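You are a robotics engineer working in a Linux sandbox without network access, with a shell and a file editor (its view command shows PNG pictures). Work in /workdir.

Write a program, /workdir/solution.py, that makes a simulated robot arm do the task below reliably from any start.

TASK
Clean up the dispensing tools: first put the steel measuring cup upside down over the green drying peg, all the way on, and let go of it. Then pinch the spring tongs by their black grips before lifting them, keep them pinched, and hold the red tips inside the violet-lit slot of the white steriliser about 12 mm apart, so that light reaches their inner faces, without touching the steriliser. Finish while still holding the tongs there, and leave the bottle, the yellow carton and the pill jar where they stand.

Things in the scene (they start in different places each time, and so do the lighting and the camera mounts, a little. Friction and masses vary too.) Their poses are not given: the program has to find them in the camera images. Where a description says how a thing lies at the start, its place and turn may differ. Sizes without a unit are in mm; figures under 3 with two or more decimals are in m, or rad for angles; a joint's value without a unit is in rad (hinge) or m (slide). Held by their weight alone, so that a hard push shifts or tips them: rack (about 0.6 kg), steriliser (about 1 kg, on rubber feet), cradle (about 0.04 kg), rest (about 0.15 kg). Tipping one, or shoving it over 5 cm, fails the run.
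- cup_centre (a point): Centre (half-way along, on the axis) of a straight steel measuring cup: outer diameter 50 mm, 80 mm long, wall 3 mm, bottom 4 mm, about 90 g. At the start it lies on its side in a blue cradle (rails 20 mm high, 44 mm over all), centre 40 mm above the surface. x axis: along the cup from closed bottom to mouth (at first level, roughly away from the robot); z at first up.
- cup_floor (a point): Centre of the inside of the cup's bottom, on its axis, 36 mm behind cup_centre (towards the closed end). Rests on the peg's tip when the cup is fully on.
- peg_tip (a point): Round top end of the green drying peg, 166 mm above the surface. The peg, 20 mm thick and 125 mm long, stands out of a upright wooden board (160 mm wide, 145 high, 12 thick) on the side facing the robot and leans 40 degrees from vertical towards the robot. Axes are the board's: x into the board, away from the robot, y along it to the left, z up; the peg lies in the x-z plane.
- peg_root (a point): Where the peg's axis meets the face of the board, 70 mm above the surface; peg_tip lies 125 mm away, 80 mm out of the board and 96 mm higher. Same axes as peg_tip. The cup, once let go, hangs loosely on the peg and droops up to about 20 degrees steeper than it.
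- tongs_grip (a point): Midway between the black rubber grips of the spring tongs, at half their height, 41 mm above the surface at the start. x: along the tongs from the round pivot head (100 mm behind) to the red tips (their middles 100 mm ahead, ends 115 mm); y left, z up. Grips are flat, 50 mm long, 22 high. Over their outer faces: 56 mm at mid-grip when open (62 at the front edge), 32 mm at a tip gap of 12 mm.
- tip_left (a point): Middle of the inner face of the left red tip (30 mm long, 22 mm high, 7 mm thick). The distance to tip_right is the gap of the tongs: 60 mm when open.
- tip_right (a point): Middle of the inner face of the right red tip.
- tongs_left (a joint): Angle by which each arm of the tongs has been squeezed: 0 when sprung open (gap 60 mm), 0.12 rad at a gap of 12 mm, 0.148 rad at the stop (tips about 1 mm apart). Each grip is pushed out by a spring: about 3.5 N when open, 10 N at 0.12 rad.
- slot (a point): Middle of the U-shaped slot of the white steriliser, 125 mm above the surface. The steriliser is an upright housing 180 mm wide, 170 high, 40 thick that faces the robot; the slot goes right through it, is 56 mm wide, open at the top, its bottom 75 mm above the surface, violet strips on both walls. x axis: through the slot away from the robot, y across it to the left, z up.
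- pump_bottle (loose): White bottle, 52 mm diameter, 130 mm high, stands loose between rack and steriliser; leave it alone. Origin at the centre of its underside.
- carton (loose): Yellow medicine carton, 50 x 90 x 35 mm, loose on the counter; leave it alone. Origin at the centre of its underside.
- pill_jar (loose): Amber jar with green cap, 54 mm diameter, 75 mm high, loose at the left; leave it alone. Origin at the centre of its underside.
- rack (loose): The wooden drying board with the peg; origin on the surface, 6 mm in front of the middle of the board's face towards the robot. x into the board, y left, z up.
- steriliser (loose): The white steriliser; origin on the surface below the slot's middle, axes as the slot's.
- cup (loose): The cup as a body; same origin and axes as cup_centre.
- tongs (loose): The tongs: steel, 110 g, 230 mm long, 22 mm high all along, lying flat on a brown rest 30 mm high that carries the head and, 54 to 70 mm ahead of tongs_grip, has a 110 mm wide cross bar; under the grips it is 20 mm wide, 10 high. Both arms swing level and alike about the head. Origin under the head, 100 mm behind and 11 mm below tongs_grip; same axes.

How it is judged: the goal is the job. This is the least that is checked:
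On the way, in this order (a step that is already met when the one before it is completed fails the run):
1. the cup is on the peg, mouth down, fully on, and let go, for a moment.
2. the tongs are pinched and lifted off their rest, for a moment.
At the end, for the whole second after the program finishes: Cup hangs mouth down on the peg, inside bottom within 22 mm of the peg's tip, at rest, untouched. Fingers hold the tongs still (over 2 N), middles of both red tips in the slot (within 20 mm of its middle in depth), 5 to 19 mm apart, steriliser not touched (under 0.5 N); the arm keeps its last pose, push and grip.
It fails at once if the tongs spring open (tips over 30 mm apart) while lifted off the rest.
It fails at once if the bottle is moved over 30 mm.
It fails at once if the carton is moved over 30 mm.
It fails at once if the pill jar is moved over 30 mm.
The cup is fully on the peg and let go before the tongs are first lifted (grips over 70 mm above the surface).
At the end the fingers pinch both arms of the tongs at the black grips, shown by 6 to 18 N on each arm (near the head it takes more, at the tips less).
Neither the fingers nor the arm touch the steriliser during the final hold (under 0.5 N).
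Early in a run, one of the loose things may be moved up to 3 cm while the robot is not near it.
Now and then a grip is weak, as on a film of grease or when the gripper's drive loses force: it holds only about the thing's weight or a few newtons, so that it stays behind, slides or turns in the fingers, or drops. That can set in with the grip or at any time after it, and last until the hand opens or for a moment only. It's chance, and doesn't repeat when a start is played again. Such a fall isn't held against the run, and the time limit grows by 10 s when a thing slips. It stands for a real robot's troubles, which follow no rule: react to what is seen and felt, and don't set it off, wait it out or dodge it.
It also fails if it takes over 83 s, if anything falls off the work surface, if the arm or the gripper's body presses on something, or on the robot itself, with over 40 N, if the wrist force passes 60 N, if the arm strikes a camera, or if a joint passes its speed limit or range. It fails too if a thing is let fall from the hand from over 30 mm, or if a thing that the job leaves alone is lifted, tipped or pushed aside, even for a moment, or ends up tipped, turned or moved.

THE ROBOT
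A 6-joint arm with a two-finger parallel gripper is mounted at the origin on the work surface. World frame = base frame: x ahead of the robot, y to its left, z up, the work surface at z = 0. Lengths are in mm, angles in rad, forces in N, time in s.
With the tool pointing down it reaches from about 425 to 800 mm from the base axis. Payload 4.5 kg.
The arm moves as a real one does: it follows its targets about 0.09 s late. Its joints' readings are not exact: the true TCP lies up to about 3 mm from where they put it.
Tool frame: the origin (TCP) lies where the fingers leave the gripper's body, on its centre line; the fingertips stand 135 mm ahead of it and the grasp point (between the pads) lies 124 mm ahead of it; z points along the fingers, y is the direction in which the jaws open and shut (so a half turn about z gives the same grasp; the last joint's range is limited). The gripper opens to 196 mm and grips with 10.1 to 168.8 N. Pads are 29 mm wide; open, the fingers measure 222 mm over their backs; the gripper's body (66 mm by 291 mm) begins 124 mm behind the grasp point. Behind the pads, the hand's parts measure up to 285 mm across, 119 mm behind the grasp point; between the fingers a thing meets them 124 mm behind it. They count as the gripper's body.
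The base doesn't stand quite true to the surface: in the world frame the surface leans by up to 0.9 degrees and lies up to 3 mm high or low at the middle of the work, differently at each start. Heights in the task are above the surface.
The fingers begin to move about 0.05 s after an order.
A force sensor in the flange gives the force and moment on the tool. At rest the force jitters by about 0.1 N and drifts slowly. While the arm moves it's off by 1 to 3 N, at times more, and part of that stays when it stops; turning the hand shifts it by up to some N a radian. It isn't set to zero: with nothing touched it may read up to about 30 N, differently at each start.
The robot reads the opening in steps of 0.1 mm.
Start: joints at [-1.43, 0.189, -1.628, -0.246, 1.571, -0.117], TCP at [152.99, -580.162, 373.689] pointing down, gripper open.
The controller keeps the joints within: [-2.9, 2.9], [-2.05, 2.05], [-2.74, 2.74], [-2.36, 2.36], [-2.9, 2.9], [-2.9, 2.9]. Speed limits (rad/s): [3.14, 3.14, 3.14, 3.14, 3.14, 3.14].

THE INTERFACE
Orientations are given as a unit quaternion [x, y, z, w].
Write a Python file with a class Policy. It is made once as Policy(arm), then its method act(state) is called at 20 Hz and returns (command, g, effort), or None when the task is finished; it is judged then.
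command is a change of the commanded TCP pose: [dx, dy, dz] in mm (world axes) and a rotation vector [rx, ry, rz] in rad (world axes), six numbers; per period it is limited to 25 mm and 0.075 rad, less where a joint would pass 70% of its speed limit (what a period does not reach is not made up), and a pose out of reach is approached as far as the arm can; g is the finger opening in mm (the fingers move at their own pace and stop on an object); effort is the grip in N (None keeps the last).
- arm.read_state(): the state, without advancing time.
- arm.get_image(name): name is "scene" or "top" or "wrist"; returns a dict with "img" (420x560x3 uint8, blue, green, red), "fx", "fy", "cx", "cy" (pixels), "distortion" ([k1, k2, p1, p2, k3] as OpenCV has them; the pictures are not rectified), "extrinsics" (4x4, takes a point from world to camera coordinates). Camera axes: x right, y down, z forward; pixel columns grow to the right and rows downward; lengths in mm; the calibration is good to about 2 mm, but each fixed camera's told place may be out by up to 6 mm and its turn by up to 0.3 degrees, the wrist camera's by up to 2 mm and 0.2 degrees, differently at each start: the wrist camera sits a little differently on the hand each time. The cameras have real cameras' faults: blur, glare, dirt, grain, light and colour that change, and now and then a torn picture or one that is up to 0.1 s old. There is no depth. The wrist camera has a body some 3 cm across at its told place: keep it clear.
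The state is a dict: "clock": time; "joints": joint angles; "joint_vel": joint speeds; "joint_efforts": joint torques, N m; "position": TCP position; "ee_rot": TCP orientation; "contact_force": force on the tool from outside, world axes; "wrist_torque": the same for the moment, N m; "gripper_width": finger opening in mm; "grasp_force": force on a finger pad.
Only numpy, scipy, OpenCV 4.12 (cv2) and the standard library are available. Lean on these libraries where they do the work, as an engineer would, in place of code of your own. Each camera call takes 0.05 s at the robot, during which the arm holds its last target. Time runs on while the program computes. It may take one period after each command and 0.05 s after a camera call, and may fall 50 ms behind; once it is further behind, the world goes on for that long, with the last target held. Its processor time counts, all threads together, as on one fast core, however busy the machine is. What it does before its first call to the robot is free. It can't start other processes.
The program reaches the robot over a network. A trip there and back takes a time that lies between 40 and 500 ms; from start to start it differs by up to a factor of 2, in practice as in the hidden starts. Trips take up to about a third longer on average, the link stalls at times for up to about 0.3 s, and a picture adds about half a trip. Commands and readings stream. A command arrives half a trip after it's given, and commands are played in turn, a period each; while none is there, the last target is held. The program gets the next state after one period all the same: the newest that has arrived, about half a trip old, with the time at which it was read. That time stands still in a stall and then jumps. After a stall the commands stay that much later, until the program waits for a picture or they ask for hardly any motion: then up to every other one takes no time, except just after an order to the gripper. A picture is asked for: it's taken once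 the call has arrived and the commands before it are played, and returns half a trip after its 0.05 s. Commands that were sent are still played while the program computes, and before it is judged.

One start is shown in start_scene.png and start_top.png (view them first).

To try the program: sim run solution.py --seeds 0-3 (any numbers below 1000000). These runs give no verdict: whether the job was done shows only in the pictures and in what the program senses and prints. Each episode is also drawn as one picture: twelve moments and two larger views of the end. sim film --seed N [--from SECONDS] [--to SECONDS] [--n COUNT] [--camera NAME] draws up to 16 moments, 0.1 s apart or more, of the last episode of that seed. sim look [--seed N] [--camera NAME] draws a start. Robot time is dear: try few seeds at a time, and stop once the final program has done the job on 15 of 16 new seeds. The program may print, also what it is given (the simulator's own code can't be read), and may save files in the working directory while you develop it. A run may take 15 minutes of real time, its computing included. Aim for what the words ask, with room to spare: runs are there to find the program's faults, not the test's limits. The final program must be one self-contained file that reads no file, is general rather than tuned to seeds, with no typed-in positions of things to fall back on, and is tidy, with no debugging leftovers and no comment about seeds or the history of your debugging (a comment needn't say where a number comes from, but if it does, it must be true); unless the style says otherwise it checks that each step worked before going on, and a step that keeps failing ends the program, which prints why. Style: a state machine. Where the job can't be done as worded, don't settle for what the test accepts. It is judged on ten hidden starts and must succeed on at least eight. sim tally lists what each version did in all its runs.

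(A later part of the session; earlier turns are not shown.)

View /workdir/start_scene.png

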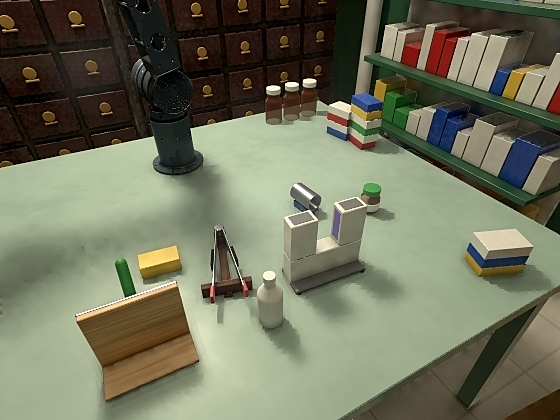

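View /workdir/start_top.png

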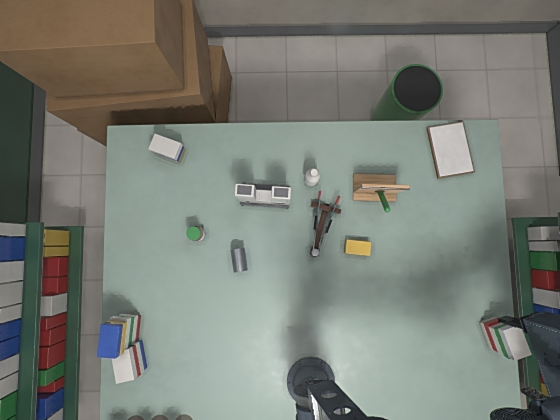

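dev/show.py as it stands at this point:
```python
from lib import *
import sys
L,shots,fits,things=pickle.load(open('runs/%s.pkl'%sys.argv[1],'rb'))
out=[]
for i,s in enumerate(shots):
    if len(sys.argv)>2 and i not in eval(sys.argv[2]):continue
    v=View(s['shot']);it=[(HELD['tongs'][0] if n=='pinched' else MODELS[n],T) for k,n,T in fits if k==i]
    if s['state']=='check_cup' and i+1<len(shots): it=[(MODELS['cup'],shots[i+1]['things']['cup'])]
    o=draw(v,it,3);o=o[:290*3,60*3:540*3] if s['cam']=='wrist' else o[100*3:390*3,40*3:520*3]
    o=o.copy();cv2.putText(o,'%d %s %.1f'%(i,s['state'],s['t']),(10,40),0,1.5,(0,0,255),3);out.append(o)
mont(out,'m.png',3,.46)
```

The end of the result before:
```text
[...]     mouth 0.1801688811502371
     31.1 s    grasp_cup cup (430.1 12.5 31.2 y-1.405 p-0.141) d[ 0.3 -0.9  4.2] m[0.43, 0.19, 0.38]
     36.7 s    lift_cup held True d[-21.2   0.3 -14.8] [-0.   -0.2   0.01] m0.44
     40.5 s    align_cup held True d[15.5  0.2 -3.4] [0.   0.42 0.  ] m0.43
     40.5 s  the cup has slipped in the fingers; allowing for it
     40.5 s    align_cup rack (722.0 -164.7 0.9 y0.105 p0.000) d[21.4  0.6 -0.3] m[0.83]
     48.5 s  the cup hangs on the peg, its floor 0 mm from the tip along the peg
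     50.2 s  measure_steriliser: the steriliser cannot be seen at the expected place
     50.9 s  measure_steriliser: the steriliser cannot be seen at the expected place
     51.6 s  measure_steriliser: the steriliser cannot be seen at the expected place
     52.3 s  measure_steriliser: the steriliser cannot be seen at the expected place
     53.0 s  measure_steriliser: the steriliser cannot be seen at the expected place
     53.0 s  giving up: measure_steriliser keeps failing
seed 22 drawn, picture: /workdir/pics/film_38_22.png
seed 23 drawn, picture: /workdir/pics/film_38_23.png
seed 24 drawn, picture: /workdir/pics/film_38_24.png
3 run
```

```bash
cd /workdir/dev; python3 show.py 2332 "range(1,16)"; cp m.png m2.png; python3 show.py 16364 "range(5,11)"; cd ..; sim film --seed 23 --from 15.2 --to 24 --n 12 --camera top
```

View /workdir/dev/m.png

View /workdir/dev/m2.png

View /workdir/pics/film_38_24.png

```text
picture: /workdir/pics/part_2_23.png
```

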